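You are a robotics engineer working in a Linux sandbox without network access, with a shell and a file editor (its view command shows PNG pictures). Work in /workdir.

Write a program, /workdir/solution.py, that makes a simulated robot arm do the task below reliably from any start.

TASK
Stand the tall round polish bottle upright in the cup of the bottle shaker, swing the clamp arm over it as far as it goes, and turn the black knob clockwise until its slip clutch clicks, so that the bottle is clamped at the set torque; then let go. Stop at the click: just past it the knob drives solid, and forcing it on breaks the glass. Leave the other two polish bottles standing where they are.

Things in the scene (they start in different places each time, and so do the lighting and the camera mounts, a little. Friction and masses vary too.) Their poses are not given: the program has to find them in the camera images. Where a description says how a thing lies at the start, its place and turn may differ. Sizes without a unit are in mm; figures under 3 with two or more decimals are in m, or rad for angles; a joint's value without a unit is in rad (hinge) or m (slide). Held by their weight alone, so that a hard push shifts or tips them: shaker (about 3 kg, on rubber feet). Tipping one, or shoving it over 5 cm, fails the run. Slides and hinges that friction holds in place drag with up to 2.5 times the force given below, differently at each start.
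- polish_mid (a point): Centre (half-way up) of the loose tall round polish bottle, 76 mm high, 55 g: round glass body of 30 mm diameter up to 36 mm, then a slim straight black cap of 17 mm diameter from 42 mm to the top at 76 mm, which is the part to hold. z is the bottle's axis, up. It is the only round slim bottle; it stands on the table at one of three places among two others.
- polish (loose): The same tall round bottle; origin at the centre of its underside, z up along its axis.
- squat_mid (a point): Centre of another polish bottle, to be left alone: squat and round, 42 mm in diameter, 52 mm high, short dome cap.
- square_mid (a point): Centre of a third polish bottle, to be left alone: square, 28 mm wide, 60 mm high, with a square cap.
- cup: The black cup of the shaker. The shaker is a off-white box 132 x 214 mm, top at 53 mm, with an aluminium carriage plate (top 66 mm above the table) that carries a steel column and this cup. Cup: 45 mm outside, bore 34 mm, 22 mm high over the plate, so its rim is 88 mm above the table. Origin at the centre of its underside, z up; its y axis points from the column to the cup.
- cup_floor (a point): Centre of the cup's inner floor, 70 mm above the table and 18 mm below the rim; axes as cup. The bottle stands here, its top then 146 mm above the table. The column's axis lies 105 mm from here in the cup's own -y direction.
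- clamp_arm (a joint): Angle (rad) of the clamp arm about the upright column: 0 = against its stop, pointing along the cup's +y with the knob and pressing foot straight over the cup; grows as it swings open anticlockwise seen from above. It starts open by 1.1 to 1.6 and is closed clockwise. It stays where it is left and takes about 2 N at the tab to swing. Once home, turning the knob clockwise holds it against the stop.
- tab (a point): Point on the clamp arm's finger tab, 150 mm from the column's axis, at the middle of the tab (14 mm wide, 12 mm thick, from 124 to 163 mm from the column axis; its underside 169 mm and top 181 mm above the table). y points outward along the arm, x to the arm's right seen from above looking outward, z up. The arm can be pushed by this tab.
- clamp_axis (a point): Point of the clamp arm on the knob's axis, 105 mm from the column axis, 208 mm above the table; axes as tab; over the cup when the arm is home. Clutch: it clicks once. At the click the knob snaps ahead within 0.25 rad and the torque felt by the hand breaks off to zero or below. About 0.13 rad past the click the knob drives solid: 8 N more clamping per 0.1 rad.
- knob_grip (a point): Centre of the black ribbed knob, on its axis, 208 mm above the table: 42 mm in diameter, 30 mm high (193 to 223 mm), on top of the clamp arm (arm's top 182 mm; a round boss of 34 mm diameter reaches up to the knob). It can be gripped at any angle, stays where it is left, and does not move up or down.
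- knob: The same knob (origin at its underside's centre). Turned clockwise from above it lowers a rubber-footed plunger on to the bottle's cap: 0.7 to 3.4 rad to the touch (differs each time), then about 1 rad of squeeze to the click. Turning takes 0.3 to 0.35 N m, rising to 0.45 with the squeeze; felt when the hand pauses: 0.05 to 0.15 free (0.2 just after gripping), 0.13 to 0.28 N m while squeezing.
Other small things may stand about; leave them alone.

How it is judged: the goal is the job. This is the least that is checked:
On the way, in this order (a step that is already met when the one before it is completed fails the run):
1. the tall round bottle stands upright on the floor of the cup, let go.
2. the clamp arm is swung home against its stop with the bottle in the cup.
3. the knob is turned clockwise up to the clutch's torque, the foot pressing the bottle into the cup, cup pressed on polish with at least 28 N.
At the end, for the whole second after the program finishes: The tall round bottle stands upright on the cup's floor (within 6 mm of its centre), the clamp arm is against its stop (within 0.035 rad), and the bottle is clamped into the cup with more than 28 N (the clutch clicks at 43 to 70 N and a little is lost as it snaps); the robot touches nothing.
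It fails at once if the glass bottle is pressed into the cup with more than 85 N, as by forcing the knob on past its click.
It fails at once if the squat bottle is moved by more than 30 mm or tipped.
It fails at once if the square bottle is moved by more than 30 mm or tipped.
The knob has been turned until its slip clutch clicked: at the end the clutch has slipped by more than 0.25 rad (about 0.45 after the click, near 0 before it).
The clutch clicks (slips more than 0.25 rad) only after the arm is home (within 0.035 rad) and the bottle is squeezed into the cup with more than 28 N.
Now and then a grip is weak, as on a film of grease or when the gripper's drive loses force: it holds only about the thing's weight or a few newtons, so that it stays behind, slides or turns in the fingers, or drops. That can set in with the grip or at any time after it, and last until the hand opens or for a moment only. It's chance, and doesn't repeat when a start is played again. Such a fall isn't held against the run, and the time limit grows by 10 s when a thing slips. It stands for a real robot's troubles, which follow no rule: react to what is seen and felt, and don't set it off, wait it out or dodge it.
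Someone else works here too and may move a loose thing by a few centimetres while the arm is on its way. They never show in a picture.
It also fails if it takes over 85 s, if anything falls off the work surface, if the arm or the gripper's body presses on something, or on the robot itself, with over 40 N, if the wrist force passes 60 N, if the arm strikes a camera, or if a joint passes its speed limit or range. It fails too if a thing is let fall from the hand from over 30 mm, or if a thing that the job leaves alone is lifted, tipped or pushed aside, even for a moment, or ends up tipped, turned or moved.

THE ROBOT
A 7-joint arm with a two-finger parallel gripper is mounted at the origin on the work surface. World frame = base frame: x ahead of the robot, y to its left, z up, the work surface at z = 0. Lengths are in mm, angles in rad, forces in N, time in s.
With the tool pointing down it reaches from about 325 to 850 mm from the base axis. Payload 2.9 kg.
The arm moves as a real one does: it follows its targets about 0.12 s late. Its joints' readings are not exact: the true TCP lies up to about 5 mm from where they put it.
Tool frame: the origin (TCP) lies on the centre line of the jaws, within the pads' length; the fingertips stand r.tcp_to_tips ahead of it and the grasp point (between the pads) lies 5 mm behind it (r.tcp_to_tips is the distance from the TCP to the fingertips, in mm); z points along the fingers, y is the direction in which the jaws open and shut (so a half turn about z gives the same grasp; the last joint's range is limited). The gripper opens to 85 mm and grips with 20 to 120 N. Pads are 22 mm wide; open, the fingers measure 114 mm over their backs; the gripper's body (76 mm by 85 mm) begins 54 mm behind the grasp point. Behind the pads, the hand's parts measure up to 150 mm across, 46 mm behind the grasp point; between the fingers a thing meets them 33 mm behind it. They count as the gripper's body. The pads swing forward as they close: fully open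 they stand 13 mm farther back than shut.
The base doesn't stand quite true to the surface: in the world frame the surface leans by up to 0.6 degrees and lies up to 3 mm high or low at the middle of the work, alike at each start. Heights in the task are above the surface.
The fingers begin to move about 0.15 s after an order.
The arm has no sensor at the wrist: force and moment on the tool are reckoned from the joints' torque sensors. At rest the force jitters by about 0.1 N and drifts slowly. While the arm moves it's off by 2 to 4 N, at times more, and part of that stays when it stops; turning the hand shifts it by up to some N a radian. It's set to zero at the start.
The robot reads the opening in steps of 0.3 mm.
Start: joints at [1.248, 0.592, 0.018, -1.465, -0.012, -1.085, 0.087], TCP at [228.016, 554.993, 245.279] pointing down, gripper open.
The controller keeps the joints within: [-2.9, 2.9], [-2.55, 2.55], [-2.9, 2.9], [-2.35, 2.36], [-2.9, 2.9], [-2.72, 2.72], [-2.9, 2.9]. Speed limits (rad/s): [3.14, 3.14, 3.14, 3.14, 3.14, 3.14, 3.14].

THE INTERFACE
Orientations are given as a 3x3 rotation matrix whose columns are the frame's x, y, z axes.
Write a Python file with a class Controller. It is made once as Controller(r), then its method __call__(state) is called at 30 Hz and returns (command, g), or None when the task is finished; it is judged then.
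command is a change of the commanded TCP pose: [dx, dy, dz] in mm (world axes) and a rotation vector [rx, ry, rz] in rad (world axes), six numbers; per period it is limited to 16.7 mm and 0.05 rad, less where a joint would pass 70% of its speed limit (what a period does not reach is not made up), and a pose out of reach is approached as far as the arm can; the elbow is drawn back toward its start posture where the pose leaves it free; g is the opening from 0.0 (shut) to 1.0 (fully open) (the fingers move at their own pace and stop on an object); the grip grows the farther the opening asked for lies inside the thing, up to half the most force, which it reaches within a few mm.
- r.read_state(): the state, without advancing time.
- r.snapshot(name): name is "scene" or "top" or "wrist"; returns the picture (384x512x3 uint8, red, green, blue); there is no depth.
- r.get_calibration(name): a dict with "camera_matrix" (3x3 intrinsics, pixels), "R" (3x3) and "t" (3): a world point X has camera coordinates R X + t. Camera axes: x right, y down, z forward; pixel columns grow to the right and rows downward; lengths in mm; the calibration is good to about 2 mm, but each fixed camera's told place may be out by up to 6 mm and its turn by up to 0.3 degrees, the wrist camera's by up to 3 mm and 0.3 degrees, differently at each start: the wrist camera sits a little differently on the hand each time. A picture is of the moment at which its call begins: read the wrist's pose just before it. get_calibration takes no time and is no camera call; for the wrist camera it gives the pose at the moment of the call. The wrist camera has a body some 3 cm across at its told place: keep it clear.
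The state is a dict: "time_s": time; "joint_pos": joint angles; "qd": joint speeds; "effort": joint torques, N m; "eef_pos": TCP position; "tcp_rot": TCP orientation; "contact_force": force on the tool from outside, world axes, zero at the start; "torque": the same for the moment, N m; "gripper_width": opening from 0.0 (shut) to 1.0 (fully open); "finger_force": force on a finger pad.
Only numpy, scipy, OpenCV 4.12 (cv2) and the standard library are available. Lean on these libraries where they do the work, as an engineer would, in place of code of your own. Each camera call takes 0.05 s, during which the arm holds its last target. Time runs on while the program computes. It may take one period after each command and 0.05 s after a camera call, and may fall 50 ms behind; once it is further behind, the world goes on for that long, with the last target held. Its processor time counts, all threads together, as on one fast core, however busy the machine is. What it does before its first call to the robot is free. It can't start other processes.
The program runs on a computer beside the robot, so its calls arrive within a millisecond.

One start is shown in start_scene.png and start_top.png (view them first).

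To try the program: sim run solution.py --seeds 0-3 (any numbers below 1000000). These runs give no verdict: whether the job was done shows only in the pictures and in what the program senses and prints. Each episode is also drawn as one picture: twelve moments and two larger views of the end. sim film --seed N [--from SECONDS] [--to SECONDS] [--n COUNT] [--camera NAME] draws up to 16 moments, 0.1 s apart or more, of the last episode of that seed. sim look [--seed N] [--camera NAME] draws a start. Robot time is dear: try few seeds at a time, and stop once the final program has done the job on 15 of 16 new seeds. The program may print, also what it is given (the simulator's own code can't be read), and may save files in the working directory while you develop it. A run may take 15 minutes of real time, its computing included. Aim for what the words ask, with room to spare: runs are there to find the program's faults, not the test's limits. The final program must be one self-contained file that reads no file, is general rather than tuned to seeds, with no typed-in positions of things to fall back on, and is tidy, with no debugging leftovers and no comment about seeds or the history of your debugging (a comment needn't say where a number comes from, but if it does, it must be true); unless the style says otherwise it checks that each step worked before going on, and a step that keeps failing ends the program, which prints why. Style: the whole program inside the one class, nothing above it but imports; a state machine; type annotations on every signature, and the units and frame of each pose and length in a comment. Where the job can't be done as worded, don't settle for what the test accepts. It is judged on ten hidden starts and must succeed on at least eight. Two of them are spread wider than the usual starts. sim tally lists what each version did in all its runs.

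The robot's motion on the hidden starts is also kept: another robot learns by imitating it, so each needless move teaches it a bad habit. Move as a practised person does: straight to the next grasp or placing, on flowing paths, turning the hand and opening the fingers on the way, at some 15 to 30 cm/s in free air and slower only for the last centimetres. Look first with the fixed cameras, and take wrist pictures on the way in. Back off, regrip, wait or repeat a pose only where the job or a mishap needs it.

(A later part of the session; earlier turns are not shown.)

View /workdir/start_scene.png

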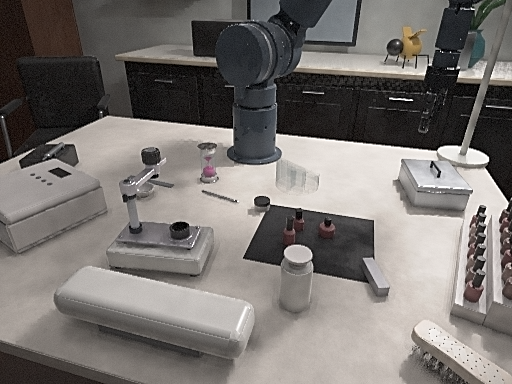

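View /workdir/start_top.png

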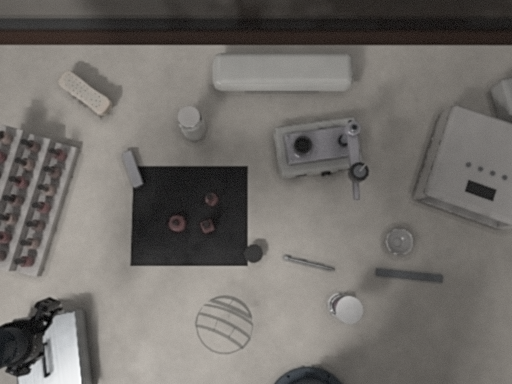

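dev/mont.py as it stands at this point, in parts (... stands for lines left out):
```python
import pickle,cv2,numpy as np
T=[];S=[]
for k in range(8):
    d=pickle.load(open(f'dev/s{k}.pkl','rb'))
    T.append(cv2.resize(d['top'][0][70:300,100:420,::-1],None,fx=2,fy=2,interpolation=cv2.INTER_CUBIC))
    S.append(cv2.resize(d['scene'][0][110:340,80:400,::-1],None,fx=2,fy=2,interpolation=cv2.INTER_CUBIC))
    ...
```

```bash
cd /workdir; cat > solution.py <<'E'
from collections import Counter, deque
from functools import partial
from typing import Any, Callable, Generator, Optional, Union

import cv2
import numpy as np
from scipy import ndimage
from scipy.optimize import least_squares, linear_sum_assignment
from scipy.spatial.transform import Rotation


class Controller:
    """Stands the tall polish bottle in the shaker's cup, swings the clamp arm home and turns the knob to its click.

    States: survey -> fetch -> carry -> insert -> swing -> grip -> turn -> leave. A lost bottle leads to search and,
    if it has fallen over, to stand. Each state is a generator that yields one order per period and returns the
    name of the next state.

    Lengths are in mm, angles in rad, forces in N and times in s, all in the world frame unless a comment says
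    otherwise. A pose is the TCP's [x, y, z, yaw, tilt]: yaw is the bearing of the tool's x axis (the camera's
    side), tilt the lean about the jaws' axis, 0 with the tool pointing down. A bottle's place is the centre of
    its underside.
    """

    Order = tuple[np.ndarray, float]
    Steps = Generator[Order, None, Any]
    Target = Union[np.ndarray, Callable[[], np.ndarray]]  # a pose, or a function giving the latest one
    View = dict[str, Any]  # a picture, with the camera's and the hand's pose at that moment

    PERIOD = 1 / 30  # s
    LAG = 0.15  # s from an order until the arm is there
    STROKE = 85.0  # mm, the jaws' full opening
    FAST = 250.0  # mm/s in free air
    SPIN = 1.4  # rad/s in free air
    KNOB_SPIN = 0.75  # rad/s: slow enough for the hand to stop within the clutch's snap
    WIND = 1.8  # rad by which the wrist is wound back for the knob, so that one grip does the whole turn
    WRIST_END = 2.75  # rad, the last joint is not turned farther
    CAP_GRIP = 65.0  # mm from the bottle's underside up to the TCP
    RIM, CUP_DEPTH, KNOB_TOP = 88.0, 18.0, 223.0  # mm above the table, below the rim, above the table
    KNOB_RADIUS, PUSH_RADIUS = 105.0, 151.0  # mm from the column's axis
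    MAX_TRIES = 4

    def __init__(self, r: Any) -> None:
        cv2.setNumThreads(1)
        self.r = r
        # World x, y (mm) of the 2.5 mm cells in which the shaker is sought.
        self.grid = np.stack(np.meshgrid(np.arange(300, 850, 2.5), np.arange(-400, 400, 2.5), indexing="ij"), -1)
        self.shapes = self._bottle_shapes()
        self.window = np.hanning(15)[1:-1] / np.hanning(15).sum()  # rounds off the path's corners
        self.state = r.read_state()

        self.goal = np.r_[self.state["eef_pos"], self._bearing(self.state["tcp_rot"][:, 0]), 0.0]  # pose, unsmoothed
        self.pose = self.goal.copy()  # pose, smoothed
        self.trail = deque([self.goal.copy()] * len(self.window), len(self.window))
        self.sent_pos, self.sent_rot = self.goal[:3].copy(), self._rotation(self.goal)  # the commanded TCP
        self.history = deque([np.r_[self.state["time_s"], self.sent_pos]], 12)
        self.trim = np.zeros(3)  # mm added to the command against the joints' friction
        self.trim_gain = np.full(3, 0.3)  # per period, for each world axis
        self.give = np.zeros(3)  # mm by which the hand yields to the force on it
        self.opening = self.STROKE  # mm
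        self.free_forces: list[np.ndarray] = []  # yaw and world force read while the hand was empty

        self.mount = np.zeros(3)  # mm, tool frame: where the pads are seen, less where they should be
        self.bottles = np.zeros((0, 3))  # places of the three bottles
        self.votes = np.zeros(0)  # for each bottle, the evidence that it is the tall one
        self.decoys = np.zeros((0, 3))  # places of the red things in the first pictures
        self.lying = 0.0  # bearing of the fallen bottle's cap from its underside
        self.fallen = np.zeros(3)  # place of the fallen bottle
        self.grasped = np.zeros(3)  # mm, tool frame: the bottle's place when it was gripped
        self.held = np.zeros(3)  # mm, tool frame: its place now
        self.pitch = 0.0  # how far it has turned between the pads
        self.cup = np.zeros(3)  # centre of the cup's rim
        self.knob = np.zeros(3)  # centre of the knob's top
        self.column = np.zeros(2)  # x, y of the column's axis
        self.cup_seen = self.knob_seen = False  # by the wrist camera
        self.turned = 0.0  # how far the knob has been turned

        self.failures: Counter[str] = Counter()
        self.states = {"survey": self._survey, "fetch": self._fetch, "carry": self._carry, "insert": self._insert,
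                       "swing": self._swing, "grip": self._grip, "turn": self._turn, "leave": self._leave,
                       "search": self._search, "stand": self._stand}
        self.name = "survey"
        self.steps = self._survey()

    def __call__(self, state: dict[str, Any]) -> Optional[Order]:
        self.state = state
        while self.name != "end":
            try:
                return next(self.steps)
            except StopIteration as finished:
                self.name = finished.value
                if self.name != "end":
                    self.steps = self.states[self.name]()
        return None

    def _retry(self, why: str, then: str, tries: int = MAX_TRIES) -> str:
        """Name of the state that follows a failed check: `then`, or the end if this keeps happening."""
        self.failures[why] += 1
        spent = self.failures[why] >= tries
        print(f"{self.state['time_s']:.1f} s: {why}; {'giving up' if spent else 'trying again'}")
        return "end" if spent else then

    # ---------------------------------------------------------------- states

    def _survey(self) -> Steps:
        """Find the things with the fixed cameras, and true up the wrist camera on the open pads."""
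        yield self._tick()
        top, scene = self._look("top"), self._look("scene")
        self.mount = np.zeros(3)
        self.mount = self._find_pads(self._look("wrist"))
        if not self._find_bottles(top, scene):
            return self._retry("the three bottles were not found", "survey")
        if not self._find_shaker(top, scene):
            return self._retry("the shaker was not found", "survey")
        return "fetch"

    def _fetch(self) -> Steps:
        """Grip the tall bottle's cap from above, keeping it in sight all the way in."""
        self.opening = 48.0
        aimed = self._bottle().copy()
        yaw = self._best_pose([np.r_[aimed[:2], self.CAP_GRIP, y, 0] for y in np.arange(-1.0, 2.1, 0.25)], 0.5)[3]

        def over(z: float) -> np.ndarray:
            return np.r_[self._bottle()[:2], z, yaw, 0.0]

        def displaced() -> bool:
            return np.linalg.norm(self._bottle() - aimed) > 8

        yield from self._go(partial(over, 135), self.FAST, watch=self._track_bottles)
        aimed, pressed = self._bottle().copy(), self._press_guard(12)

        def trouble() -> bool:
            return displaced() or pressed()

        stopped = yield from self._go(partial(over, self.CAP_GRIP), 110, watch=self._track_bottles, every=6, stop=trouble)
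        stopped = stopped or (yield from self._arrive(partial(over, self.CAP_GRIP), 8, stop=trouble))
        if not stopped:
            self._track_bottles()
        if stopped or displaced():
            self._halt()
            yield from self._go(self._at_height(max(self.goal[2], 115)), 150)
            return self._retry("the bottle was not where expected", "fetch" if displaced() else "search", 6)
        yield from self._arrive(partial(over, self.CAP_GRIP), 1.5)
        if not (yield from self._close(17)):
            yield from self._open(48)
            return self._retry("the cap was not gripped firmly", "search")
        self.grasped = self.state["tcp_rot"].T @ (self._bottle() - self.state["eef_pos"]) * [1, 0, 1]
        self.held, self.pitch = self.grasped.copy(), 0.0
        return "carry"

    def _carry(self) -> Steps:
        """Lift the bottle and bring it over the cup, watching both."""
        lifted = self._at_height(self.CAP_GRIP + 85)
        for target, speed in [(lifted, 200), *self._detour(lifted), (partial(self._over_cup, 28), self.FAST)]:
            if (yield from self._go(target, speed, watch=self._track_carry, every=5, stop=self._empty)):
                return self._retry("the bottle slipped out", "search")
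        if (yield from self._go(partial(self._over_cup, 17), 55, watch=self._track_carry, every=3, stop=self._empty)):
            return self._retry("the bottle slipped out", "search")
        if not self.cup_seen:
            yield from self._view_cup()
        return "insert" if self.cup_seen else self._retry("the cup was not seen from close by", "end", 1)

    def _insert(self) -> Steps:
        """Lower the bottle by feel to the cup's floor and let go; after touching the rim, try a little to one side."""
        for aside in [(0, 0), (2.5, 0), (-2.5, 0), (0, 2.5), (0, -2.5), (3, 3), (-3, -3), (3, -3), (-3, 3)]:  # mm, tool x, y
            over = partial(self._over_cup, aside=aside)
            pressed = self._press_guard(6)

            def touched() -> bool:
                return pressed() or self._empty()

            stopped = yield from self._go(partial(over, 5), 55, stop=touched)
            stopped = stopped or (yield from self._go(partial(over, 3), 12, stop=touched))
            stopped = stopped or (yield from self._arrive(partial(over, 3), 1.0, 4.0, stop=touched))
            self.trim_gain[2] = 0.0
            stopped = stopped or (yield from self._go(partial(over, -self.CUP_DEPTH - 12), 16, stop=touched))
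            self._halt()
            self.trim_gain[2] = 0.3
            if self._empty() or not stopped:
                yield from self._open(48)
                return self._retry("the bottle slipped out", "search")
            underside = self.state["eef_pos"] + self.state["tcp_rot"] @ self.held
            if underside[2] < self.cup[2] - 7:
                yield from self._open(self.STROKE, 30)
                return "swing"
            print(f"{self.state['time_s']:.1f} s: the bottle touched the rim")
            yield from self._go(self._at_height(self.goal[2] + 8), 60)
            yield from self._wait(6)
            self._track_carry()
        return self._retry("the bottle does not go into the cup", "end", 1)

    def _swing(self) -> Steps:
        """Push the tab round with the back of one open finger until the pad feels the stop."""
        self.opening = self.STROKE
        home = self._arm_bearings()[0]
        yaw = float(np.clip(self._bearing(self.cup) + self.WIND, home, home + 0.6))
        standing: list[bool] = []

        def watch() -> None:
            view = self._look("wrist")
            if not any(standing):
                standing.append(self._in_cup(view))
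            if self._fit_knob(view) and not self.failures["the clamp arm is not home"]:
                self._place_column()

        def behind(gap: float, height: float) -> np.ndarray:
            return self._pusher(self._arm_bearings()[1], gap, height, yaw)

        yield from self._go(np.r_[self.goal[:2], self.knob[2] + 17, self.goal[3] + 0.3 * (yaw - self.goal[3]), 0], self.FAST)
        yield from self._go(partial(behind, 16, 22), self.FAST, watch=watch, every=7)
        if not any(standing):
            return self._retry("the bottle is not seen standing in the cup", "search")
        pressed = self._press_guard(12)
        if (yield from self._go(partial(behind, 12, -51), 160, watch=watch, every=6, stop=pressed)):
            self._halt()
            return self._retry("the finger met something beside the tab", "swing")

        home, start = self._arm_bearings()
        drags: list[float] = []

        def at_stop() -> bool:
            force = self.state["finger_force"]  # the mean of both pads: half the push
            if force > 0.3:
                drags.append(force)
            near = abs(self._wrap(self._bearing(self._pad() - self.column) - home)) < 0.3
            return force > 8 or (near and len(drags) > 5 and force > np.median(drags) + 0.6)

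        legs = [(self._pusher(start, 0, -51, yaw), 70)]
        legs += [(self._pusher(a, 0, -51, yaw), 170) for a in np.arange(start - 0.11, home + 0.15, -0.11)]
        legs += [(self._pusher(home + 0.045, 0, -51, yaw), 60), (self._pusher(home - 0.09, 0, -51, yaw), 13)]
        stopped = False
        for target, speed in legs:
            stopped = stopped or (yield from self._go(target, speed, stop=at_stop))
        self._halt()
        self.goal[:2] += 1.5 * self._unit(home + np.pi / 2)
        self._hold()
        self.knob[:2], self.knob_seen = self.cup[:2], False
        yield from self._go(self.goal + np.r_[8 * self._unit(home + np.pi / 2), 6, 0, 0], 120)
        return "grip" if stopped else self._retry("the clamp arm's stop was not felt", "grip")

    def _grip(self) -> Steps:
        """Hop over the knob with the wrist wound back, check that the arm is home, and centre the jaws on the knob."""
        yaw = max(self._bearing(self.cup) + self.WIND, self.goal[3])

        def over(height: float) -> np.ndarray:
            return np.r_[self.knob + [0, 0, height], yaw, 0.0]

        yield from self._go(self._at_height(self.knob[2] + 20), 200)
        yield from self._go(partial(over, 22), 160, watch=self._track_knob, every=7)
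        yield from self._arrive(partial(over, 22), 25)
        self._track_knob()
        if not self.knob_seen:
            return self._retry("the knob was not seen over the cup", "grip")
        home, now = self._arm_bearings()
        if now - home > 0.07:
            return self._retry("the clamp arm is not home", "swing")
        self.opening = 62.0
        yield from self._go(partial(over, -13), 90)
        yield from self._arrive(partial(over, -13), 12)
        self._track_knob()
        yield from self._arrive(partial(over, -13), 0.8, 2.5)
        return "turn"

    def _turn(self) -> Steps:
        """Turn the knob until its torque breaks off. The pointer on the knob tells a click from a slipping grip."""
        zero = self._twist()
        felt = self._contact_meter()
        preload = np.r_[2.0 * self._unit(self._arm_bearings()[0] + np.pi / 2), 0]  # N from the arm's stop
        firm = yield from self._close(42)
        pointer = self._pointer(self._look("wrist"))
        start = self._hand_yaw()
        level, torques = 0.33, [0.33]  # N m: the running level of the turning torque, and its readings

        def broken_off() -> bool:
            nonlocal level
            self.give = np.clip([0.3, 0.3, 0.2] * (felt() - preload), -5, 5)
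            if start - self._hand_yaw() < 0.12:
                return False
            torques.append(self._twist() - zero)
            if np.mean(torques[-2:]) < level - 0.2:
                return True
            level += 0.08 * (torques[-1] - level)
            return False

        self.trim_gain[:] = 0.12
        if firm:
            end = self.goal - [0, 0, 0, self.WRIST_END - self.state["joint_pos"][6], 0]
            if not (yield from self._go(end, self.FAST, self.KNOB_SPIN, stop=broken_off)):
                yield from self._wait(len(self.window), stop=broken_off)
            self._hold(self.pose)
            for _ in range(7):
                yield self._tick()
                torques.append(self._twist() - zero)
        lag = self._wrap(self._pointer(self._look("wrist")) - pointer)
        self.turned += start - self._hand_yaw() - lag
        clicked = firm and lag < 0.08 and level - min(torques) > 0.35 and self.turned > 0.9
        print(f"DBG turned {self.turned:.2f} lag {lag:.3f} level {level:.2f} min {min(torques):.2f} last {torques[-1]:.2f} q7 {self.state['joint_pos'][6]:.2f}")
        self._halt()
        self.give[:], self.trim_gain[:] = 0.0, 0.3
        yield from self._open(62, 50)
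        if clicked:
            return "leave"
        if self.turned > 5.5:
            return self._retry("the clutch does not click", "end", 1)
        self._track_knob()
        yaw = max(self.goal[3], self._bearing(self.cup) + self.WIND - self.turned)
        centred = np.r_[self.knob - [0, 0, 13], yaw, 0.0]
        yield from self._go(centred, 60)
        yield from self._arrive(centred, 0.8, 2.5)
        return self._retry("the knob needs a new grip", "turn", 6)

    def _leave(self) -> Steps:
        """Lift the open hand clear of the knob."""
        clear = self._at_height(self.knob[2] + 45)
        yield from self._go(clear, 160)
        yield from self._arrive(clear, 3)
        print(f"done: the clutch clicked after {self.turned:.1f} rad")
        self._track_knob()  # DBG
        return "end"

    def _search(self) -> Steps:
        """Find the bottle again after a mishap, and see whether it is in the cup, stands or lies."""
        self.opening = max(self.opening, 48.0)
        self._hold(self.pose)
        last = self.state["eef_pos"].copy()
        above = np.r_[self.goal[:2], max(self.goal[2], 150), self.goal[3], 0]
        yield from self._go(above, 200)
        yield from self._arrive(above, 5)
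        view = self._look("wrist")
        if self._in_cup(view):
            return "swing"
        place = self._stray([view, self._look("scene"), self._look("top")], last)
        for _ in range(8):
            if place is None:
                break
            above = np.r_[place[:2], 150, self.goal[3], 0]
            if self._path_clearance(self.goal, above) < 15:
                above[2] = self.KNOB_TOP + 30
                yield from self._go(self._at_height(above[2]), 200)
            if np.linalg.norm(above[:2] - self.goal[:2]) > 30:
                yield from self._go(above, self.FAST)
                yield from self._arrive(above, 5)
            else:
                yield from self._wait(5)
            view = self._look("wrist")
            before, place = place, self._stray([view], place)
            if place is not None and np.linalg.norm(place - before) < 2:
                red = self._redness(view)
                upright, _ = self._match(view, red, place, *self.shapes[0])
                fallen = self._fit_fallen(view, red, place, np.arange(0, 2 * np.pi, np.pi / 8))
                print("DBG search", place, upright, fallen, self.fallen, self.lying)
                if max(upright, fallen) < 0.8:
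                    break
                if fallen > upright:
                    return "stand"
                self._bottle()[:] = place
                return "fetch"
        return self._retry("the bottle is not seen at rest on the table", "search")

    def _stand(self) -> Steps:
        """Take the fallen bottle by its cap with the hand aslant, and stand it up where it first stood."""
        self.opening = 40.0

        def at_cap(lean: float, flip: int, back: float) -> np.ndarray:
            yaw = self.lying + np.pi * (flip > 0)
            yaw = self._bearing(self.fallen) + self._wrap(yaw - self._bearing(self.fallen))
            pose = np.r_[self.fallen[:2] + 62 * self._unit(self.lying), 21, yaw, -flip * lean]
            pose[:3] -= back * self._rotation(pose).as_matrix()[:, 2]
            return pose

        def merit(way: tuple[float, int]) -> float:
            pose = at_cap(*way, 0)
            room = self._path_clearance(at_cap(*way, 60), pose)
            return min(room, 15) + 10 * way[0] + way[1] - 40 * max(abs(pose[3] - self._bearing(self.fallen)) - 2.0, 0)

        def watch() -> None:
            view = self._look("wrist")
            middle = self.fallen[:2] + 20 * self._unit(self.lying)
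            place = self._stray([view], np.r_[middle, 0])
            if place is not None and self._unhidden(view, place + self.shapes[0][0]).mean() > 0.9:
                self._fit_fallen(view, self._redness(view), place, np.array([self.lying]))

        lean, flip = max([(lean, flip) for lean in (np.pi / 4, np.pi / 6) for flip in (1, -1)], key=merit)
        if self._path_clearance(at_cap(lean, flip, 60), at_cap(lean, flip, 0)) < 0:
            return self._retry("the fallen bottle lies too close to other things", "end", 1)
        yield from self._go(np.r_[at_cap(lean, flip, 60)[:2], self.goal[2], at_cap(lean, flip, 60)[3:]], self.FAST, 1.0)
        yield from self._go(partial(at_cap, lean, flip, 50), 160)
        yield from self._arrive(partial(at_cap, lean, flip, 50), 6)
        watch()
        pressed = self._press_guard(10)
        yield from self._go(partial(at_cap, lean, flip, 8), 70, stop=pressed)
        if (yield from self._go(partial(at_cap, lean, flip, 0), 20, stop=pressed)):
            self._halt()
        else:
            yield from self._arrive(partial(at_cap, lean, flip, 0), 1.5, stop=pressed)
        if not (yield from self._close(17)):
            yield from self._open(40)
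            return self._retry("the fallen bottle was not gripped", "search")

        self.held = self.state["tcp_rot"].T @ (self.fallen - self.state["eef_pos"]) * [1, 0, 1]
        ways = [np.r_[self._bottle(), yaw, flip * (np.pi / 2 - lean)]
                for yaw in self._bearing(self._bottle()) + np.arange(-2.0, 2.1, 0.25)]
        for pose in ways:
            pose[:3] -= self._rotation(pose).apply(self.held)
        down = self._best_pose(ways, self.goal[3])
        for target, speed in ((self._at_height(130), 150), (down + [0, 0, 75, 0, 0], 200), (down + [0, 0, 9, 0, 0], 100)):
            if (yield from self._go(target, speed, 0.9, stop=self._empty)):
                return self._retry("the bottle slipped out", "search")
        yield from self._arrive(down + [0, 0, 9, 0, 0], 3)
        self.trim_gain[2] = 0.0
        yield from self._go(down - [0, 0, 10, 0, 0], 14, stop=self._press_guard(5))
        self._halt()
        self.trim_gain[2] = 0.3
        yield from self._open(48)
        yield from self._go(self.goal + np.r_[-35 * self.state["tcp_rot"][:, 2] + [0, 0, 25], 0, 0], 120)
        yield from self._go(np.r_[self._bottle()[:2], 150, self.goal[3], 0], 200, 1.0)
        yield from self._wait(len(self.window))
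        return "search"

    # ---------------------------------------------------------------- geometry

    @staticmethod
    def _unit(bearing: Any) -> np.ndarray:
        return np.stack([np.cos(bearing), np.sin(bearing)], -1)

    @staticmethod
    def _bearing(vector: np.ndarray) -> float:
        return float(np.arctan2(vector[1], vector[0]))

    @staticmethod
    def _wrap(angle: float) -> float:
        return (angle + np.pi) % (2 * np.pi) - np.pi

    @staticmethod
    def _rotation(pose: np.ndarray) -> Rotation:
        return Rotation.from_euler("ZYX", [pose[3], pose[4], np.pi])

    def _bottle(self) -> np.ndarray:
        """Place of the tall bottle on the table."""
        return self.bottles[self.votes.argmax()]

    def _at_height(self, z: float) -> np.ndarray:
        """The present goal, moved up or down to world z (mm)."""
        return np.r_[self.goal[:2], z, self.goal[3:]]

    def _over_cup(self, height: float, aside: tuple[float, float] = (0, 0)) -> np.ndarray:
        """Pose with the held bottle upright, its underside `height` mm over the rim and `aside` (mm, tool x, y) off centre."""
        pose = np.r_[self.cup + [0, 0, height], self._arm_bearings()[0] - 0.8, self.pitch]
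        pose[:3] -= self._rotation(pose).apply(self.held - [*aside, 0])
        return pose

    def _place_column(self) -> None:
        """The column is equally far from the cup and from the knob, which stands open anticlockwise."""
        chord = (self.knob - self.cup)[:2]
        rise = np.sqrt(self.KNOB_RADIUS ** 2 - chord @ chord / 4)
        self.column = self.cup[:2] + chord / 2 + rise * self._unit(self._bearing(chord) + np.pi / 2)

    def _arm_bearings(self) -> tuple[float, float]:
        """Bearings of the clamp arm from the column: at its stop, and now."""
        home = self._bearing(self.cup[:2] - self.column)
        return home, home + self._wrap(self._bearing(self.knob[:2] - self.column) - home)

    def _pusher(self, bearing: float, gap: float, height: float, yaw: float) -> np.ndarray:
        """Pose with one open pad `gap` mm behind the tab of an arm at `bearing`, the TCP `height` mm over the knob's top."""
        behind, across = self._unit(bearing + np.pi / 2), self._unit(yaw + np.pi / 2)
        pad_depth = 11 * abs(behind @ self._unit(yaw)) + 6 * abs(behind @ across)  # mm from the pad's centre to its corner
        pad = self.column + self.PUSH_RADIUS * self._unit(bearing) + (7 + pad_depth + gap) * behind
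        return np.r_[pad + 47 * across, self.knob[2] + height, yaw, 0.0]

    def _pad(self) -> np.ndarray:
        """World x, y of the pushing pad's centre."""
        return (self.state["eef_pos"] + 47 * self.state["tcp_rot"][:, 1])[:2]

    def _clearance(self, pose: np.ndarray) -> float:
        """Least distance (mm) from the half-open hand at `pose` to the shaker and the bottles to be left alone."""
        # Spheres: tool x, y, z and radius of the pads, the knuckles, the body and the camera.
        hand = np.array([(0, 27, 0, 13), (0, -27, 0, 13), (0, 32, -24, 16), (0, -32, -24, 16), (0, 42, -58, 24),
                         (0, -42, -58, 24), (0, 0, -100, 48), (0, 0, -160, 48), (0, 0, -230, 60), (77, -6, -128, 22)])
        along, arm = (self._unit(bearing) for bearing in self._arm_bearings())
        # Upright cylinders: world x, y, radius and top.
        things = [(*self.knob[:2], 21, 223), (*(self.column + 150 * arm), 15, 181), (*self.column, 20, 195), (*self.cup[:2], 23, 88)]
        things += [(*(self.column + d * along), 70, 66) for d in (20, 65, 110)]
        for place in np.delete(self.bottles, self.votes.argmax(), 0):
            things += [(*place[:2], 21, 32), (*place[:2], 11, 60)]
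        things = np.array(things)
        centres = (self._rotation(pose).apply(hand[:, :3]) + pose[:3])[:, None]
        beside = np.linalg.norm(centres[..., :2] - things[:, :2], axis=2) - things[:, 2]
        above = centres[..., 2] - things[:, 3]
        return float((np.hypot(np.maximum(beside, 0), np.maximum(above, 0)) - hand[:, 3:]).min())

    def _path_clearance(self, start: np.ndarray, end: np.ndarray) -> float:
        return min(self._clearance(pose) for pose in np.linspace(start, end, 12))

    def _best_pose(self, poses: list[np.ndarray], yaw: float) -> np.ndarray:
        """Of the poses with room around the hand, the one nearest to `yaw`."""
        return poses[int(np.argmax([min(self._clearance(pose), 20) - 6 * abs(pose[3] - yaw) for pose in poses]))]

    def _detour(self, start: np.ndarray) -> list[tuple[np.ndarray, float]]:
        """A pose and speed that lead round the open clamp arm, if it is in the straight way to the cup."""
        end = self._over_cup(28)
        if self._path_clearance(start, end) > min(20, self._clearance(end) - 3):
            return []
        return [(end + np.r_[110 * self._unit(self._arm_bearings()[0] - 0.2), 0, 0, 0], self.FAST)]

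    # ---------------------------------------------------------------- motion

    def _tick(self) -> Order:
        """The next order: the smoothed goal, plus a trim for what the arm falls short of its earlier orders."""
        self.trail.append(self.goal.copy())
        self.pose = self.window @ np.array(self.trail)
        now, past = self.state["time_s"], np.array(self.history)
        due = np.array([np.interp(now - self.LAG, past[:, 0], past[:, axis]) for axis in (1, 2, 3)])
        calm = 1 / (1 + (np.linalg.norm(self.sent_pos - due) / 8) ** 2)
        shortfall = np.clip(due - self.state["eef_pos"] + self.give, -15, 15)
        self.trim += self.trim_gain * calm * (shortfall - self.trim)

        shift = self.pose[:3] + self.trim - self.sent_pos
        shift *= 16.0 / max(np.linalg.norm(shift), 16.0)
        turn = (self._rotation(self.pose) * self.sent_rot.inv()).as_rotvec()
        turn *= 0.049 / max(np.linalg.norm(turn), 0.049)
        self.sent_pos = self.sent_pos + shift
        self.sent_rot = Rotation.from_rotvec(turn) * self.sent_rot
        self.history.append(np.r_[now, self.sent_pos])
        if self.state["finger_force"] < 0.1 and abs(self.pose[4]) < 0.05:
            self.free_forces.append(np.r_[self._hand_yaw(), self.state["contact_force"]])
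        return np.r_[shift, turn], self.opening / self.STROKE

    def _go(self, target: Target, speed: float, spin: float = SPIN, watch: Optional[Callable[[], Any]] = None,
            every: int = 10, stop: Optional[Callable[[], bool]] = None) -> Steps:
        """Run the goal straight to `target` at `speed` (mm/s) and `spin` (rad/s), calling `watch` every so many periods.

        Returns True if `stop` cut it short. The arm is still under way at the end, so the next leg blends in.
        """
        count, periods = 0, np.inf
        while periods > 1:
            count += 1
            if stop and stop():
                return True
            if watch and count % every == 0:
                watch()
            rest = (target() if callable(target) else target) - self.goal
            periods = max(np.linalg.norm(rest[:3]) / speed, np.linalg.norm(rest[3:]) / spin) / self.PERIOD
            self.goal = self.goal + rest / max(periods, 1.0)
            yield self._tick()
        return False

    def _arrive(self, target: Target, within: float, height: Optional[float] = None,
                stop: Optional[Callable[[], bool]] = None) -> Steps:
        """Let the arm catch up until it is `within` mm of `target` sideways and `height` mm (by default the same) in z."""
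        for count in range(36):
            if stop and stop():
                return True
            self.goal = (target() if callable(target) else target).copy()
            miss = self.goal[:3] - self.state["eef_pos"]
            actual = Rotation.from_matrix(self.state["tcp_rot"])
            askew = (self._rotation(self.goal) * actual.inv()).magnitude() > max(0.04, within / 100)
            if np.linalg.norm(miss[:2]) < within and abs(miss[2]) < (height or within) and not askew:
                break
            if askew and count == 20:
                self.sent_rot = actual  # the joints' speed limits have swallowed part of the turn
            yield self._tick()
        return False

    def _wait(self, periods: int, stop: Optional[Callable[[], bool]] = None) -> Steps:
        for _ in range(periods):
            if stop and stop():
                return
            yield self._tick()

    def _hold(self, pose: Optional[np.ndarray] = None) -> None:
        """Drop the rest of the path and stay at `pose`, by default the goal."""
        self.goal = (self.goal if pose is None else pose).copy()
        self.trail.extend([self.goal.copy()] * len(self.window))

    def _halt(self) -> None:
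        """Stay where the arm really is, taking back the travel that is already ordered."""
        self._hold(np.r_[self.state["eef_pos"], self.pose[3:]])

    def _close(self, width: float) -> Steps:
        """Shut the jaws; returns whether they hold something about `width` mm wide firmly."""
        self.opening = 0.0
        for count in range(30):
            yield self._tick()
            if self.state["finger_force"] > 40 or (count > 6 and self._empty()):
                break
        yield self._tick()
        return self.state["finger_force"] > 15 and abs(self.state["gripper_width"] * self.STROKE - width) < 6

    def _open(self, width: float, enough: Optional[float] = None) -> Steps:
        """Open the jaws to `width` mm, and wait until they are `enough` mm apart (by default nearly all of it)."""
        self.opening = width
        for _ in range(30):
            yield self._tick()
            if self.state["gripper_width"] * self.STROKE > (enough or width - 8):
                return

    # ---------------------------------------------------------------- touch

    def _empty(self) -> bool:
        """Whether the shut jaws have lost the cap."""
        return self.state["gripper_width"] * self.STROKE < 9

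    def _hand_yaw(self) -> float:
        """The hand's measured yaw, counted through whole turns like the pose's."""
        return self.pose[3] + self._wrap(self._bearing(self.state["tcp_rot"][:, 0]) - self.pose[3])

    def _twist(self) -> float:
        """Moment (N m) that resists a clockwise turn of the downward hand."""
        return float(-self.state["torque"] @ self.state["tcp_rot"][:, 2])

    def _press_guard(self, limit: float) -> Callable[[], bool]:
        """A test for the upward force on the hand having risen by `limit` N from now."""
        rest = self.state["contact_force"][2]

        def pressed() -> bool:
            return self.state["contact_force"][2] - rest > limit
        return pressed

    def _contact_meter(self) -> Callable[[], np.ndarray]:
        """A function giving the world force (N) on the hand from now on, less the offset that turns with the hand."""
        samples = np.array(self.free_forces)
        phases, forces = np.exp(1j * samples[:, 0]), samples[:, 1] + 1j * samples[:, 2]
        turning = np.linalg.lstsq(np.c_[phases, np.ones(len(phases))], forces, rcond=None)[0][0]
        fixed, vertical = (forces - turning * phases)[-8:].mean(), samples[-8:, 3].mean()

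        def felt() -> np.ndarray:
            offset = fixed + turning * np.exp(1j * self._hand_yaw())
            return self.state["contact_force"] - [offset.real, offset.imag, vertical]
        return felt

    # ---------------------------------------------------------------- pictures

    def _look(self, name: str) -> View:
        """Take a picture. `eye` is the camera's place; `lens` maps a world ray from it to homogeneous pixels."""
        state, camera = self.r.read_state(), self.r.get_calibration(name)
        eye = -camera["R"].T @ camera["t"]
        if name == "wrist":
            eye -= state["tcp_rot"] @ self.mount
        return {"rgb": self.r.snapshot(name).astype(np.float32), "eye": eye, "focal": camera["camera_matrix"][0, 0],
                "lens": camera["camera_matrix"] @ camera["R"], "tcp": state["eef_pos"], "rot": state["tcp_rot"],
                "width": state["gripper_width"] * self.STROKE}

    @staticmethod
    def _project(view: View, points: np.ndarray) -> np.ndarray:
        rays = (points - view["eye"]) @ view["lens"].T
        return rays[..., :2] / rays[..., 2:]

    @staticmethod
    def _on_plane(view: View, pixel: np.ndarray, z: float) -> np.ndarray:
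        """The world point at height z (mm) that is seen at `pixel`."""
        ray = np.linalg.solve(view["lens"], np.r_[pixel, 1.0])
        return view["eye"] + ray * (z - view["eye"][2]) / ray[2]

    @staticmethod
    def _scale(view: View, point: np.ndarray) -> float:
        """Pixels per mm at a world point."""
        return view["focal"] / ((point - view["eye"]) @ view["lens"][2])

    @staticmethod
    def _sample(image: np.ndarray, pixels: np.ndarray) -> np.ndarray:
        return cv2.remap(image, pixels.astype(np.float32), None, cv2.INTER_LINEAR, borderMode=cv2.BORDER_REPLICATE)

    @staticmethod
    def _grey(view: View) -> np.ndarray:
        return cv2.GaussianBlur(cv2.cvtColor(view["rgb"], cv2.COLOR_RGB2GRAY), (0, 0), 0.7)

    @staticmethod
    def _redness(view: View) -> np.ndarray:
        """Red less the other colours, as a share of the picture's white."""
        some = view["rgb"][::8, ::8].reshape(-1, 3)
        white = np.median(some[some.sum(1) >= np.percentile(some.sum(1), 75)], 0)
        return cv2.GaussianBlur(cv2.transform(view["rgb"], np.array([[1.0, -0.5, -0.5]]) / white), (0, 0), 0.7)

    def _unhidden(self, view: View, points: np.ndarray, holding: bool = False) -> np.ndarray:
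        """Which world points lie in the wrist picture, clear of the fingers and the held bottle."""
        half = view["width"] / 2
        tips = 14 - 13 * (half / 42.5) ** 2.5  # mm ahead of the TCP
        solids = []  # corners in mm, tool frame
        for side in (-1, 1):
            solids.append([(x, side * (half + y), tips + z) for x in (-10, 10) for y, z in ((0, 0), (9, 0), (0, -38), (18, -38))])
            solids.append([(x, side * y, z) for x in (-14, 14)
                           for y, z in ((half + 1, tips - 40), (half + 30, tips - 42), (70, -70), (14, -70))])
        if holding:
            solids.append([self.held + (x, y, z) for x in (-15, 15) for y in (-16, 16) for z in (0, -42)])
        clear = np.zeros(view["rgb"].shape[:2], np.uint8)
        clear[4:322, 4:-4] = 1  # the palm fills the rows below
        for solid in solids:
            corners = self._project(view, np.array(solid) @ view["rot"].T + view["tcp"])
            cv2.fillConvexPoly(clear, cv2.convexHull(corners.astype(np.int32)), 0)
        return self._sample(cv2.erode(clear, np.ones((3, 3))), self._project(view, points)[None])[0] > 0

    def _fit_outline(self, view: View, image: np.ndarray, model: Callable[[np.ndarray], np.ndarray], along: np.ndarray,
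                     guess: np.ndarray, spans: tuple[int, ...], gamma: float) -> tuple[np.ndarray, float]:
        """Fit the world points `model(values)` to edges in `image`; returns the values and the share that fits.

        `along` is the outline's direction at each point, with the brighter side on its left. Each round seeks the
        edges within `spans` pixels. Undoing the picture's `gamma` keeps bright things from seeming too big.
        """
        values = np.array(guess, float)
        for span in spans:
            points = model(values)
            pixels = self._project(view, points)
            tangent = self._project(view, points + 0.1 * along) - pixels
            normal = tangent[:, ::-1] * [1, -1] / np.linalg.norm(tangent, axis=1, keepdims=True)
            steps = np.arange(-span - 1, span + 1.01, 0.25)
            profile = self._sample(image, pixels[:, None] + steps[:, None] * normal[:, None]) ** gamma
            rise = ndimage.gaussian_filter1d(profile[:, 8:] - profile[:, :-8], 1.5)
            edges = pixels + steps[4:-4][rise.argmax(1), None] * normal
            weight = np.clip(rise.max(1) / max(np.median(rise.max(1)), 1e-6), 0, 1)

            def misses(trial: np.ndarray) -> np.ndarray:
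                return weight * ((self._project(view, model(trial)) - edges) * normal).sum(1)
            fit = least_squares(misses, np.r_[values], loss="cauchy", f_scale=0.6, x_scale="jac", max_nfev=12, ftol=1e-3)
            values = fit.x
        return values, float(np.mean((abs(fit.fun) < 0.8 * weight) & (weight > 0.3)))

    def _match(self, view: View, red: np.ndarray, place: np.ndarray, body: np.ndarray, cap: np.ndarray) -> tuple[float, np.ndarray]:
        """Best correlation of a bottle's red silhouette with the picture near `place`, and the place that gives it."""
        centre = place + body.mean(0)
        middle = self._project(view, centre)
        half = int(36 * self._scale(view, centre)) + 2  # pixels
        model = np.zeros((4 * (2 * half + 1),) * 2, np.uint8)
        for part, value in ((body, 255), (cap, 0)):
            corners = (self._project(view, place + part) - middle + half + 0.5) * 4 - 0.5
            cv2.fillConvexPoly(model, cv2.convexHull(np.rint(corners * 16).astype(np.int32)), value, shift=4)
        zoom, margin = (2, 6) if half < 25 else (1, 10)
        model = cv2.resize(model, None, fx=zoom / 4, fy=zoom / 4, interpolation=cv2.INTER_AREA).astype(np.float32)
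        patch = cv2.getRectSubPix(red, (2 * (half + margin) + 1,) * 2, tuple(middle.tolist()))
        scores = cv2.matchTemplate(cv2.resize(patch, None, fx=zoom, fy=zoom), cv2.GaussianBlur(model, (0, 0), 1.1 * zoom),
                                   cv2.TM_CCOEFF_NORMED)
        _, best, _, pixel = cv2.minMaxLoc(scores)
        return best, place + self._on_plane(view, middle + np.array(pixel) / zoom - margin, centre[2]) - centre

    # ---------------------------------------------------------------- the hand and the shaker in the pictures

    def _find_pads(self, view: View) -> np.ndarray:
        """Where the open pads are seen, less where they should be (mm, tool frame): the wrist camera's mounting error."""
        edges = (((9.7, 47.5, 1), (9.7, 44, 1)), ((8, 42.5, 1), (-8, 42.5, 1)), ((-9.7, 42.5, -3), (-9.7, 42.5, -21)))
        lines = [(np.linspace(a, b, 10) * [1, side, 1], side) for side in (-1, 1) for a, b in edges]
        points = np.vstack([line for line, _ in lines]) @ view["rot"].T
        along = np.vstack([-side * np.gradient(line, axis=0) for line, side in lines]) @ view["rot"].T
        place, share = self._fit_outline(view, self._grey(view), partial(np.add, points), along, view["tcp"], (9, 5, 3), 1.8)
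        error = view["rot"].T @ (place - view["tcp"])
        print("DBG mount", error, share)
        return error if share > 0.6 and abs(error).max() < 6 else np.zeros(3)

    def _dark_discs(self, view: View, z: float, inner: float, outer: float) -> np.ndarray:
        """For each cell at height z, how much darker it is `inner` mm away than `outer` mm away, all the way round."""
        cells = np.dstack([self.grid, np.full(self.grid.shape[:2], z)])
        plan = cv2.GaussianBlur(self._sample(np.log(self._grey(view) + 20), self._project(view, cells)), (0, 0), 0.8)
        contrast = [np.roll(plan, np.rint(outer / 2.5 * way).astype(int), (0, 1))
                    - np.roll(plan, np.rint(inner / 2.5 * way).astype(int), (0, 1))
                    for way in self._unit(np.arange(12) * np.pi / 6)]
        return np.mean(contrast, 0) - 0.6 * np.std(contrast, 0)

    def _find_shaker(self, top: View, scene: View) -> bool:
        """Cup and knob are two dark discs, the right way apart, on which both fixed cameras agree at their heights."""
        found = []
        for upper, middle in ((85, 80), (215, 208)):  # mm above the table
            from_above = self._dark_discs(top, upper, 16.5, 29)
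            from_aside = ndimage.maximum_filter(self._dark_discs(scene, middle, 12, 42), 9)
            peaks = (from_above == ndimage.maximum_filter(from_above, 13)) & (from_above > 0.03)
            found.append((self.grid[peaks], (np.minimum(from_above, from_aside) + 0.2 * (from_above + from_aside))[peaks]))
        (cups, cup_scores), (knobs, knob_scores) = found
        apart = np.linalg.norm(cups[:, None] - knobs, axis=2)
        scores = np.where((apart > 85) & (apart < 175), cup_scores[:, None] + knob_scores, 0)
        if scores.size == 0 or scores.max() < 0.3:
            return False
        i, j = np.unravel_index(scores.argmax(), scores.shape)
        self.cup, self.knob = np.r_[cups[i], self.RIM], np.r_[knobs[j], self.KNOB_TOP]
        self._place_column()
        print("DBG shaker", self.cup, self.knob, scores.max(), self._arm_bearings())
        return True

    def _fit_circle(self, view: View, centre: np.ndarray, radius: float, sign: int, arc: float, reach: float,
                    holding: bool = False) -> Optional[np.ndarray]:
        """Centre of a level circle within `reach` mm of `centre`, from the `arc` of it that is farthest from the camera.

        `sign` is 1 if it is brighter inside, -1 if darker. Its size in the picture gives its height.
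        """
        angles = self._bearing(centre - view["eye"]) + np.linspace(-arc / 2, arc / 2, 48, endpoint=False)
        ring = np.c_[self._unit(angles), np.zeros(len(angles))]
        if self._unhidden(view, centre + radius * ring, holding).mean() < 0.8:
            return None
        grey = self._grey(view)
        shade = np.log(grey + 20)
        steps = np.arange(-reach, reach + 0.1, 1.5)
        tries = centre + np.stack(np.meshgrid(steps, steps, [0.0]), -1).reshape(-1, 1, 3)
        inside, outside = (self._sample(shade, self._project(view, tries + (radius + d) * ring[::2])) for d in (-2, 2))
        guess = tries[np.minimum(sign * (inside - outside), 0.25).mean(1).argmax(), 0]
        ring = ring[self._unhidden(view, guess + radius * ring, holding)]
        if len(ring) < 0.85 * len(angles):
            return None
        along = sign * np.cross([0, 0, 1], ring)
        found, share = self._fit_outline(view, grey, partial(np.add, radius * ring), along, guess, (3, 2), 1.8)
        print("DBG  circle", radius, found.round(1), round(share, 2), view["tcp"].round(1))
        return found if share > 0.75 and abs(found[2] - centre[2]) < 12 else None

    def _fit_cup(self, view: View) -> None:
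        """Update the cup from a wrist picture, and move the rest of the shaker with it."""
        found = self._fit_circle(view, self.cup, 22.5, -1, 4.0, 9 if self.cup_seen else 36, holding=True)
        if found is not None:
            shift = found - self.cup
            self.cup, self.knob, self.column, self.cup_seen = found, self.knob + shift, self.column + shift[:2], True

    def _view_cup(self) -> Steps:
        """Hold the bottle out of the way for a clear look at the cup."""
        beside = self._over_cup(35) + np.r_[70 * self._unit(self._arm_bearings()[0]), 0, 0, 0]
        yield from self._go(beside, 150)
        yield from self._arrive(beside, 5)
        self._fit_cup(self._look("wrist"))
        yield from self._go(partial(self._over_cup, 25), 150)

    def _fit_knob(self, view: View) -> bool:
        """Update the knob from the grey disc on its top."""
        found = self._fit_circle(view, self.knob, 13.0, 1, 2 * np.pi, 9 if self.knob_seen else 24)
        if found is not None:
            self.knob, self.knob_seen = found, True
        return found is not None

    def _track_knob(self) -> None:
        self._fit_knob(self._look("wrist"))

    def _pointer(self, view: View) -> float:
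        """Bearing of the white line on the gripped knob, from the hand's yaw."""
        self._fit_knob(view)
        radii, angles = np.arange(5, 17.0, 0.5), np.radians(np.arange(360))  # mm from the knob's axis
        rings = self.knob + radii[:, None, None] * np.c_[self._unit(angles), np.zeros(360)]
        shades = self._sample(np.log(self._grey(view) + 20), self._project(view, rings))
        ridge = np.mean([shade - np.maximum(np.roll(shade, side), np.roll(shade, -side))
                         for shade, side in zip(shades, np.rint(np.degrees(2.6 / radii)).astype(int))], 0)
        return angles[ndimage.gaussian_filter1d(ridge, 2, mode="wrap").argmax()] - self._bearing(view["rot"][:, 0])

    # ---------------------------------------------------------------- the bottles in the pictures

    def _bottle_shapes(self) -> list[tuple[np.ndarray, np.ndarray]]:
        """Corners (mm, from the bottle's place) of body and cap: the tall bottle, the squat one, the square one at six turns."""
        def solid(profile: list[tuple[float, float]], corners: int = 16, turn: float = 0.0) -> np.ndarray:
            ring = self._unit(turn + np.arange(corners) * 2 * np.pi / corners)
            return np.vstack([np.c_[radius * ring, np.full(corners, z)] for radius, z in profile])

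        return [(solid([(15, 0), (15, 36), (8.5, 42)]), solid([(8.5, 42), (8.5, 76)])),
                (solid([(21, 0), (21, 22), (8.5, 32)]), solid([(8.5, 32), (8.5, 50)])),
                *[(solid([(19, 0), (19, 31)], 4, turn), solid([(10, 32), (10, 60)], 4, turn)) for turn in np.arange(6) * np.pi / 12]]

    def _red_things(self, view: View, red: np.ndarray) -> np.ndarray:
        """Places on the table, within the arm's reach, of the red patches of a bottle's size."""
        count, _, stats, centres = cv2.connectedComponentsWithStats((red > 0.045).astype(np.uint8))
        places = []
        for i in np.flatnonzero(stats[1:count, cv2.CC_STAT_AREA] > 15) + 1:
            middle = self._on_plane(view, centres[i], 22.0)
            area = stats[i, cv2.CC_STAT_AREA] / self._scale(view, middle) ** 2  # mm^2
            if 150 < area < 3200 and 200 < np.linalg.norm(middle[:2]) < 870:
                places.append(middle * [1, 1, 0])
        return np.array(places).reshape(-1, 3)

    def _tallness(self, view: View, red: np.ndarray, place: np.ndarray) -> float:
        """How much better the tall bottle's shape fits at `place` than the others'; 0 if it is half hidden."""
        scores = [self._match(view, red, place, *shape)[0] for shape in self.shapes]
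        return float(np.clip(scores[0] - max(scores[1:]), -0.06, 0.06)) if max(scores) > 0.86 else 0.0

    def _find_bottles(self, top: View, scene: View) -> bool:
        """The three bottles are the squat one, which is plain to see from above, and its two nearest neighbours."""
        top_red, scene_red = self._redness(top), self._redness(scene)
        things = self._red_things(top, top_red)
        self.decoys = np.vstack([things, self._red_things(scene, scene_red)])
        scores = np.array([[self._match(top, top_red, place, *shape)[0] for shape in self.shapes[:2]] for place in things])
        alike = scores.reshape(-1, 2).max(1) > 0.75
        if alike.sum() < 3:
            return False
        things, scores = things[alike], scores[alike]
        squat = things[(2 * scores[:, 1] - scores[:, 0]).argmax()]
        self.bottles = things[np.argsort(np.linalg.norm(things - squat, axis=1))[:3]]
        self.decoys = self.decoys[np.linalg.norm(self.decoys[:, None] - self.bottles, axis=2).min(1) > 45]
        self.votes = np.array([self._tallness(top, top_red, place) + self._tallness(scene, scene_red, place)
                               for place in self.bottles]) / 2
        print("DBG bottles", self.bottles[:, :2].round().tolist(), self.votes.round(3))
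        return True

    def _body_outline(self, toward: np.ndarray) -> tuple[np.ndarray, np.ndarray]:
        """Points and directions (mm, from the bottle's place) of the red body's outline for a camera lying `toward`."""
        half = np.arccos(min(15 / np.linalg.norm(toward[:2]), 1.0))
        shoulder, side = half + np.linspace(0, 0.7, 6), np.linspace(5, 31, 8)
        angles = self._bearing(toward) + np.r_[np.linspace(-half, half, 24), shoulder, -shoulder, [half] * 8, [-half] * 8]
        points = np.c_[14.8 * self._unit(angles), np.r_[[1.0] * 24, [36.0] * 12, side, side]]
        along = np.c_[self._unit(angles + np.pi / 2), np.zeros(len(angles))]
        along[36:44], along[44:] = (0, 0, 1), (0, 0, -1)
        return points, along

    def _fit_standing(self, view: View, red: np.ndarray, place: np.ndarray) -> Optional[np.ndarray]:
        """The exact place of the tall bottle standing near `place`."""
        place = self._match(view, red, place, *self.shapes[0])[1]
        points, along = self._body_outline(view["eye"] - place)
        seen = self._unhidden(view, points + place)
        if seen.mean() < 0.6:
            return None

        def model(xy: np.ndarray) -> np.ndarray:
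            return points[seen] + [*xy, 0]
        found, share = self._fit_outline(view, red, model, along[seen], place[:2], (4, 2), 1.0)
        print("DBG  bottle", found.round(1), round(share, 2), self.votes.round(2), view["tcp"].round(1))
        return np.r_[found, 0] if share > 0.5 else None

    def _track_bottles(self) -> None:
        """Follow the three bottles in a wrist picture, and add to the evidence on which is the tall one."""
        view = self._look("wrist")
        red = self._redness(view)
        places = self._red_things(view, red)
        apart = np.linalg.norm(self.bottles[:, None] - places, axis=2)
        for i, j in zip(*linear_sum_assignment(np.sqrt(np.minimum(apart, 90)))):
            if apart[i, j] < 90 and self._unhidden(view, places[j] + self.shapes[0][0]).mean() > 0.7:
                if abs(self.votes[i]) < 0.15:
                    self.votes[i] += self._tallness(view, red, places[j])
                found = self._fit_standing(view, red, places[j]) if i == self.votes.argmax() else places[j]
                if found is not None:
                    self.bottles[i] = found

    def _track_carry(self) -> None:
        """See from a wrist picture whether the bottle has slid or turned in the fingers, and where the cup is."""
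        view = self._look("wrist")
        if np.linalg.norm((self.cup - view["tcp"])[:2]) < 200:
            self._fit_cup(view)
        upright = np.diag([1.0, -1.0, -1.0])  # the bottle's axes in the tool frame
        points, along = self._body_outline(upright @ (view["rot"].T @ (view["eye"] - view["tcp"]) - self.grasped))
        neck = np.linspace(-0.8, 0.8, 12)
        keep = points[:, 2] < 28
        points = np.vstack([points[keep], np.c_[8.5 * self._unit(neck), np.full(12, 42.0)]]) @ upright + self.grasped
        along = np.vstack([along[keep], np.c_[self._unit(neck - np.pi / 2), np.zeros(12)]]) @ upright @ view["rot"].T

        def shifted(points: np.ndarray, slide: float, pitch: float) -> np.ndarray:
            return Rotation.from_rotvec([0, pitch, 0]).apply(points + [0, 0, slide])

        def model(values: np.ndarray) -> np.ndarray:
            return (shifted(points, values[1], values[2] / 100) + [0, values[0], 0]) @ view["rot"].T + view["tcp"]
        guess = [0, np.linalg.norm(self.held) - np.linalg.norm(self.grasped), 100 * self.pitch]
        (sideways, slide, pitch), share = self._fit_outline(view, self._redness(view), model, along, guess, (10, 5, 2), 1.0)
        print("DBG  held", round(sideways, 1), round(slide, 1), round(pitch, 1), round(share, 2), self.grasped.round(1))
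        if share > 0.6 and (abs(slide) > 4 or abs(pitch) > 5):
            self.pitch = pitch / 100 if abs(pitch) > 5 else 0.0
            self.held = shifted(self.grasped, slide, self.pitch)

    def _in_cup(self, view: View) -> bool:
        """Whether the wrist picture shows the bottle upright in the cup."""
        floor = self.cup - [0, 0, self.CUP_DEPTH]
        body, cap = self.shapes[0]
        body = np.c_[body[:, :2], np.maximum(body[:, 2], self.CUP_DEPTH)]
        if self._unhidden(view, floor + body).mean() < 0.8:
            return False
        score, place = self._match(view, self._redness(view), floor, body, cap)
        print("DBG  in cup", round(score, 2), (place - floor).round(1))
        return score > 0.75 and np.linalg.norm(place - floor) < 7

    def _stray(self, views: list[View], near: np.ndarray) -> Optional[np.ndarray]:
        """Place of the red thing nearest to `near` that is none of the known ones, from the first view that shows one."""
        known = np.vstack([self.decoys, np.delete(self.bottles, self.votes.argmax(), 0)])
        for view in views:
            places = self._red_things(view, self._redness(view))
            places = places[np.linalg.norm(places[:, None] - known, axis=2).min(1) > 24]
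            apart = np.linalg.norm((places - near)[:, :2], axis=1)
            if len(places) and apart.min() < 300:
                return places[apart.argmin()]
        return None

    def _fit_fallen(self, view: View, red: np.ndarray, place: np.ndarray, bearings: np.ndarray) -> float:
        """Fit the bottle lying near `place`, its cap toward one of `bearings` or close to it; returns the correlation."""
        def attempt(bearing: float) -> tuple[float, float, np.ndarray]:
            turn = Rotation.from_euler("ZY", [bearing, np.pi / 2])
            body, cap = (turn.apply(part - [0, 0, 20]) + [0, 0, 15] for part in self.shapes[0])
            score, middle = self._match(view, red, place, body, cap)
            return score, bearing, middle

        for step in (0.1, 0.035, 0.0):
            tried = [attempt(bearing) for bearing in bearings]
            score, bearing, middle = tried[int(np.argmax([result[0] for result in tried]))]
            bearings = bearing + step * np.arange(-2, 3)
        if score > 0.8:
            self.lying, self.fallen = bearing, np.r_[middle[:2] - 20 * self._unit(bearing), 15]
        return score
E
cat > dev/t.py <<'E'
from off import *
for k in range(8):
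    d=pickle.load(open(f'dev/s{k}.pkl','rb'));c=Controller(F(d));t=time.process_time();next(c.steps,None);next(c.steps,None);print(k,time.process_time()-t)
c,log,pics=ctl('r0');c.grasped=np.array([-2.14,0,65.85]);c.held=c.grasped.copy();c.cup=np.array([652.5,-75,88])
for i in range(9,20):
    view(c,pics[i]);t=time.process_time();c._track_carry();print(pics[i][3]['time_s'],time.process_time()-t)
for i in range(21,28): print(c._in_cup(view(c,pics[i])))
for i in range(30,39): print(c._pointer(view(c,pics[i])) if c.knob.__setitem__(slice(None),[651,-78,224]) is None else 0)
E
python3 dev/t.py
```

```text
DBG mount [-2.07 -0.29 -1.03] 0.95
DBG bottles [[471.0, 364.0], [418.0, 233.0], [529.0, 193.0]] [-0.06 -0.02  0.03]
DBG shaker [652.5 -75.   88. ] [ 522.5 -140.   223. ] 1.3818238 (1.270026985990711, 2.7988608856006945)
0 0.7017810090000001
DBG mount [-1.63 -3.26 -0.47] 1.0
DBG bottles [[425.0, 253.0], [481.0, 380.0], [579.0, 278.0]] [-0.06  0.03  0.  ]
DBG shaker [625. -10.  88.] [ 547.5 -107.5  223. ] 1.7162993 (1.8350934989319903, 3.104879495740115)
1 0.526085084
DBG mount [-2.67 -0.88  0.28] 1.0
DBG bottles [[442.0, 193.0], [408.0, 324.0], [595.0, 371.0]] [-0.05 -0.02  0.03]
DBG shaker [595.  -22.5  88. ] [472.5 -82.5 223. ] 1.4714878 (1.3192597989336843, 2.7332349971578953)
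2 0.45758079600000023
DBG mount [-0.22 -1.19 -1.36] 0.95
DBG bottles [[466.0, 216.0], [554.0, 278.0], [346.0, 390.0]] [-0.06 -0.01  0.02]
DBG shaker [642.5  17.5  88. ] [550. -50. 223.] 1.3393846 (1.6244688199248691, 2.7779266766119384)
3 0.46964607199999975
DBG mount [ 0.07 -1.17  2.26] 0.9333333333333333
DBG bottles [[435.0, 358.0], [429.0, 241.0], [585.0, 400.0]] [-0.06 -0.01  0.03]
DBG shaker [605.   97.5  88. ] [482.5  37.5 223. ] 1.7628231 (1.3192597989336843, 2.7332349971578953)
4 0.45546488799999985
DBG mount [ 1.58 -0.57  1.47] 1.0
DBG bottles [[583.0, 294.0], [474.0, 320.0], [421.0, 292.0]] [-0.03 -0.01  0.03]
DBG shaker [605.  95.  88.] [502.5  50.  223. ] 1.4540238 (1.4222697657848928, 2.5467013143626267)
5 0.4596388970000005
DBG mount [-0.48 -0.33 -2.13] 0.9833333333333333
DBG bottles [[551.0, 348.0], [427.0, 358.0], [443.0, 252.0]] [-0.06  0.03 -0.01]
DBG shaker [580.   67.5  88. ] [465. -30. 223.] 1.2609892 (1.4731784999644857, 3.0748754356968044)
6 0.5178658869999992
DBG mount [-0.48 -2.06 -0.82] 1.0
DBG bottles [[447.0, 253.0], [475.0, 172.0], [466.0, 347.0]] [-0.06  0.02 -0.01]
DBG shaker [677.5 -40.   88. ] [570. -95. 223.] 1.229394 (1.4310822133084848, 2.6563236476071665)
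7 0.45050539800000067
DBG  held 2.8 19.9 -0.8 0.64 [-2.1  0.  65.8]
3.1167 0.02544909399999984
DBG  held -0.0 -1.3 4.4 0.9 [-2.1  0.  65.8]
3.7 0.02333486000000029
DBG  held 0.0 13.2 -3.9 0.66 [-2.1  0.  65.8]
4.7833 0.023126038000000015
DBG  held -0.2 14.0 -4.3 0.78 [-2.1  0.  65.8]
5.0 0.03030178699999997
DBG  held -0.1 -3.9 4.1 0.8 [-2.1  0.  65.8]
5.2167 0.025632552000000253
DBG  held 0.1 -4.1 3.9 0.74 [-2.1  0.  65.8]
5.4333 0.02466656200000017
DBG  circle 22.5 [651.  -79.5  84.1] 1.0 [583.1  83.3 167.5]
DBG  held 0.0 -4.1 4.1 0.84 [-2.1  0.  65.8]
5.65 0.047723806999999674
DBG  circle 22.5 [650.9 -77.6  85.5] 1.0 [600.9  46.  172.8]
DBG  held 0.0 -4.0 4.1 0.84 [-2.1  0.  65.8]
5.8667 0.030692430000000215
DBG  circle 22.5 [651.  -76.9  86. ] 1.0 [617.4   8.4 174.5]
DBG  held 0.0 -3.6 3.8 0.92 [-2.1  0.  65.8]
6.0833 0.0316137749999994
DBG  circle 22.5 [650.9 -76.6  85.9] 1.0 [631.  -24.9 176. ]
DBG  held 0.1 -4.2 4.3 0.9 [-2.1  0.  65.8]
6.2667 0.027009891000000508
DBG  held 0.4 -4.3 4.7 0.84 [-2.1  0.  65.8]
6.4167 0.016710208000000115
DBG  in cup 0.93 [-0.5  0.8 -0. ]
True
DBG  in cup 0.92 [ 0.8  0.6 -0. ]
True
DBG  in cup 0.91 [ 2.1 -0.5 -0. ]
True
DBG  in cup 0.92 [ 3.2  0.6 -0. ]
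True
DBG  in cup 0.94 [ 2.8  0.5 -0. ]
True
DBG  in cup 0.94 [ 3.9  0.6 -0. ]
True
False
0.16240172817585052
DBG  circle 13.0 [654.5 -79.8 225.6] 0.98 [633.7 -63.4 248.3]
0.233403330220608
DBG  circle 13.0 [654.6 -79.8 225.4] 0.98 [649.6 -75.3 241. ]
0.19027225158118943
DBG  circle 13.0 [654.4 -79.4 226.2] 0.96 [650.  -80.8 208.6]
0.18664623799171265
DBG  circle 13.0 [654.1 -79.3 226.1] 0.98 [652.6 -76.1 211.6]
0.18312701230393236
DBG  circle 13.0 [646.1 -80.  225.3] 0.96 [650.6 -76.8 212.2]
0.17370193419987323
DBG  circle 13.0 [646.3 -78.1 224.8] 0.96 [650.9 -74.9 211.5]
0.18040592896530339
DBG  circle 13.0 [647.7 -78.5 225.4] 0.98 [649.2 -76.8 210.7]
-6.95842913978062e-05
DBG  circle 13.0 [646.9 -78.4 223.1] 0.98 [652.  -76.6 271.8]
-0.01755910437796193
```

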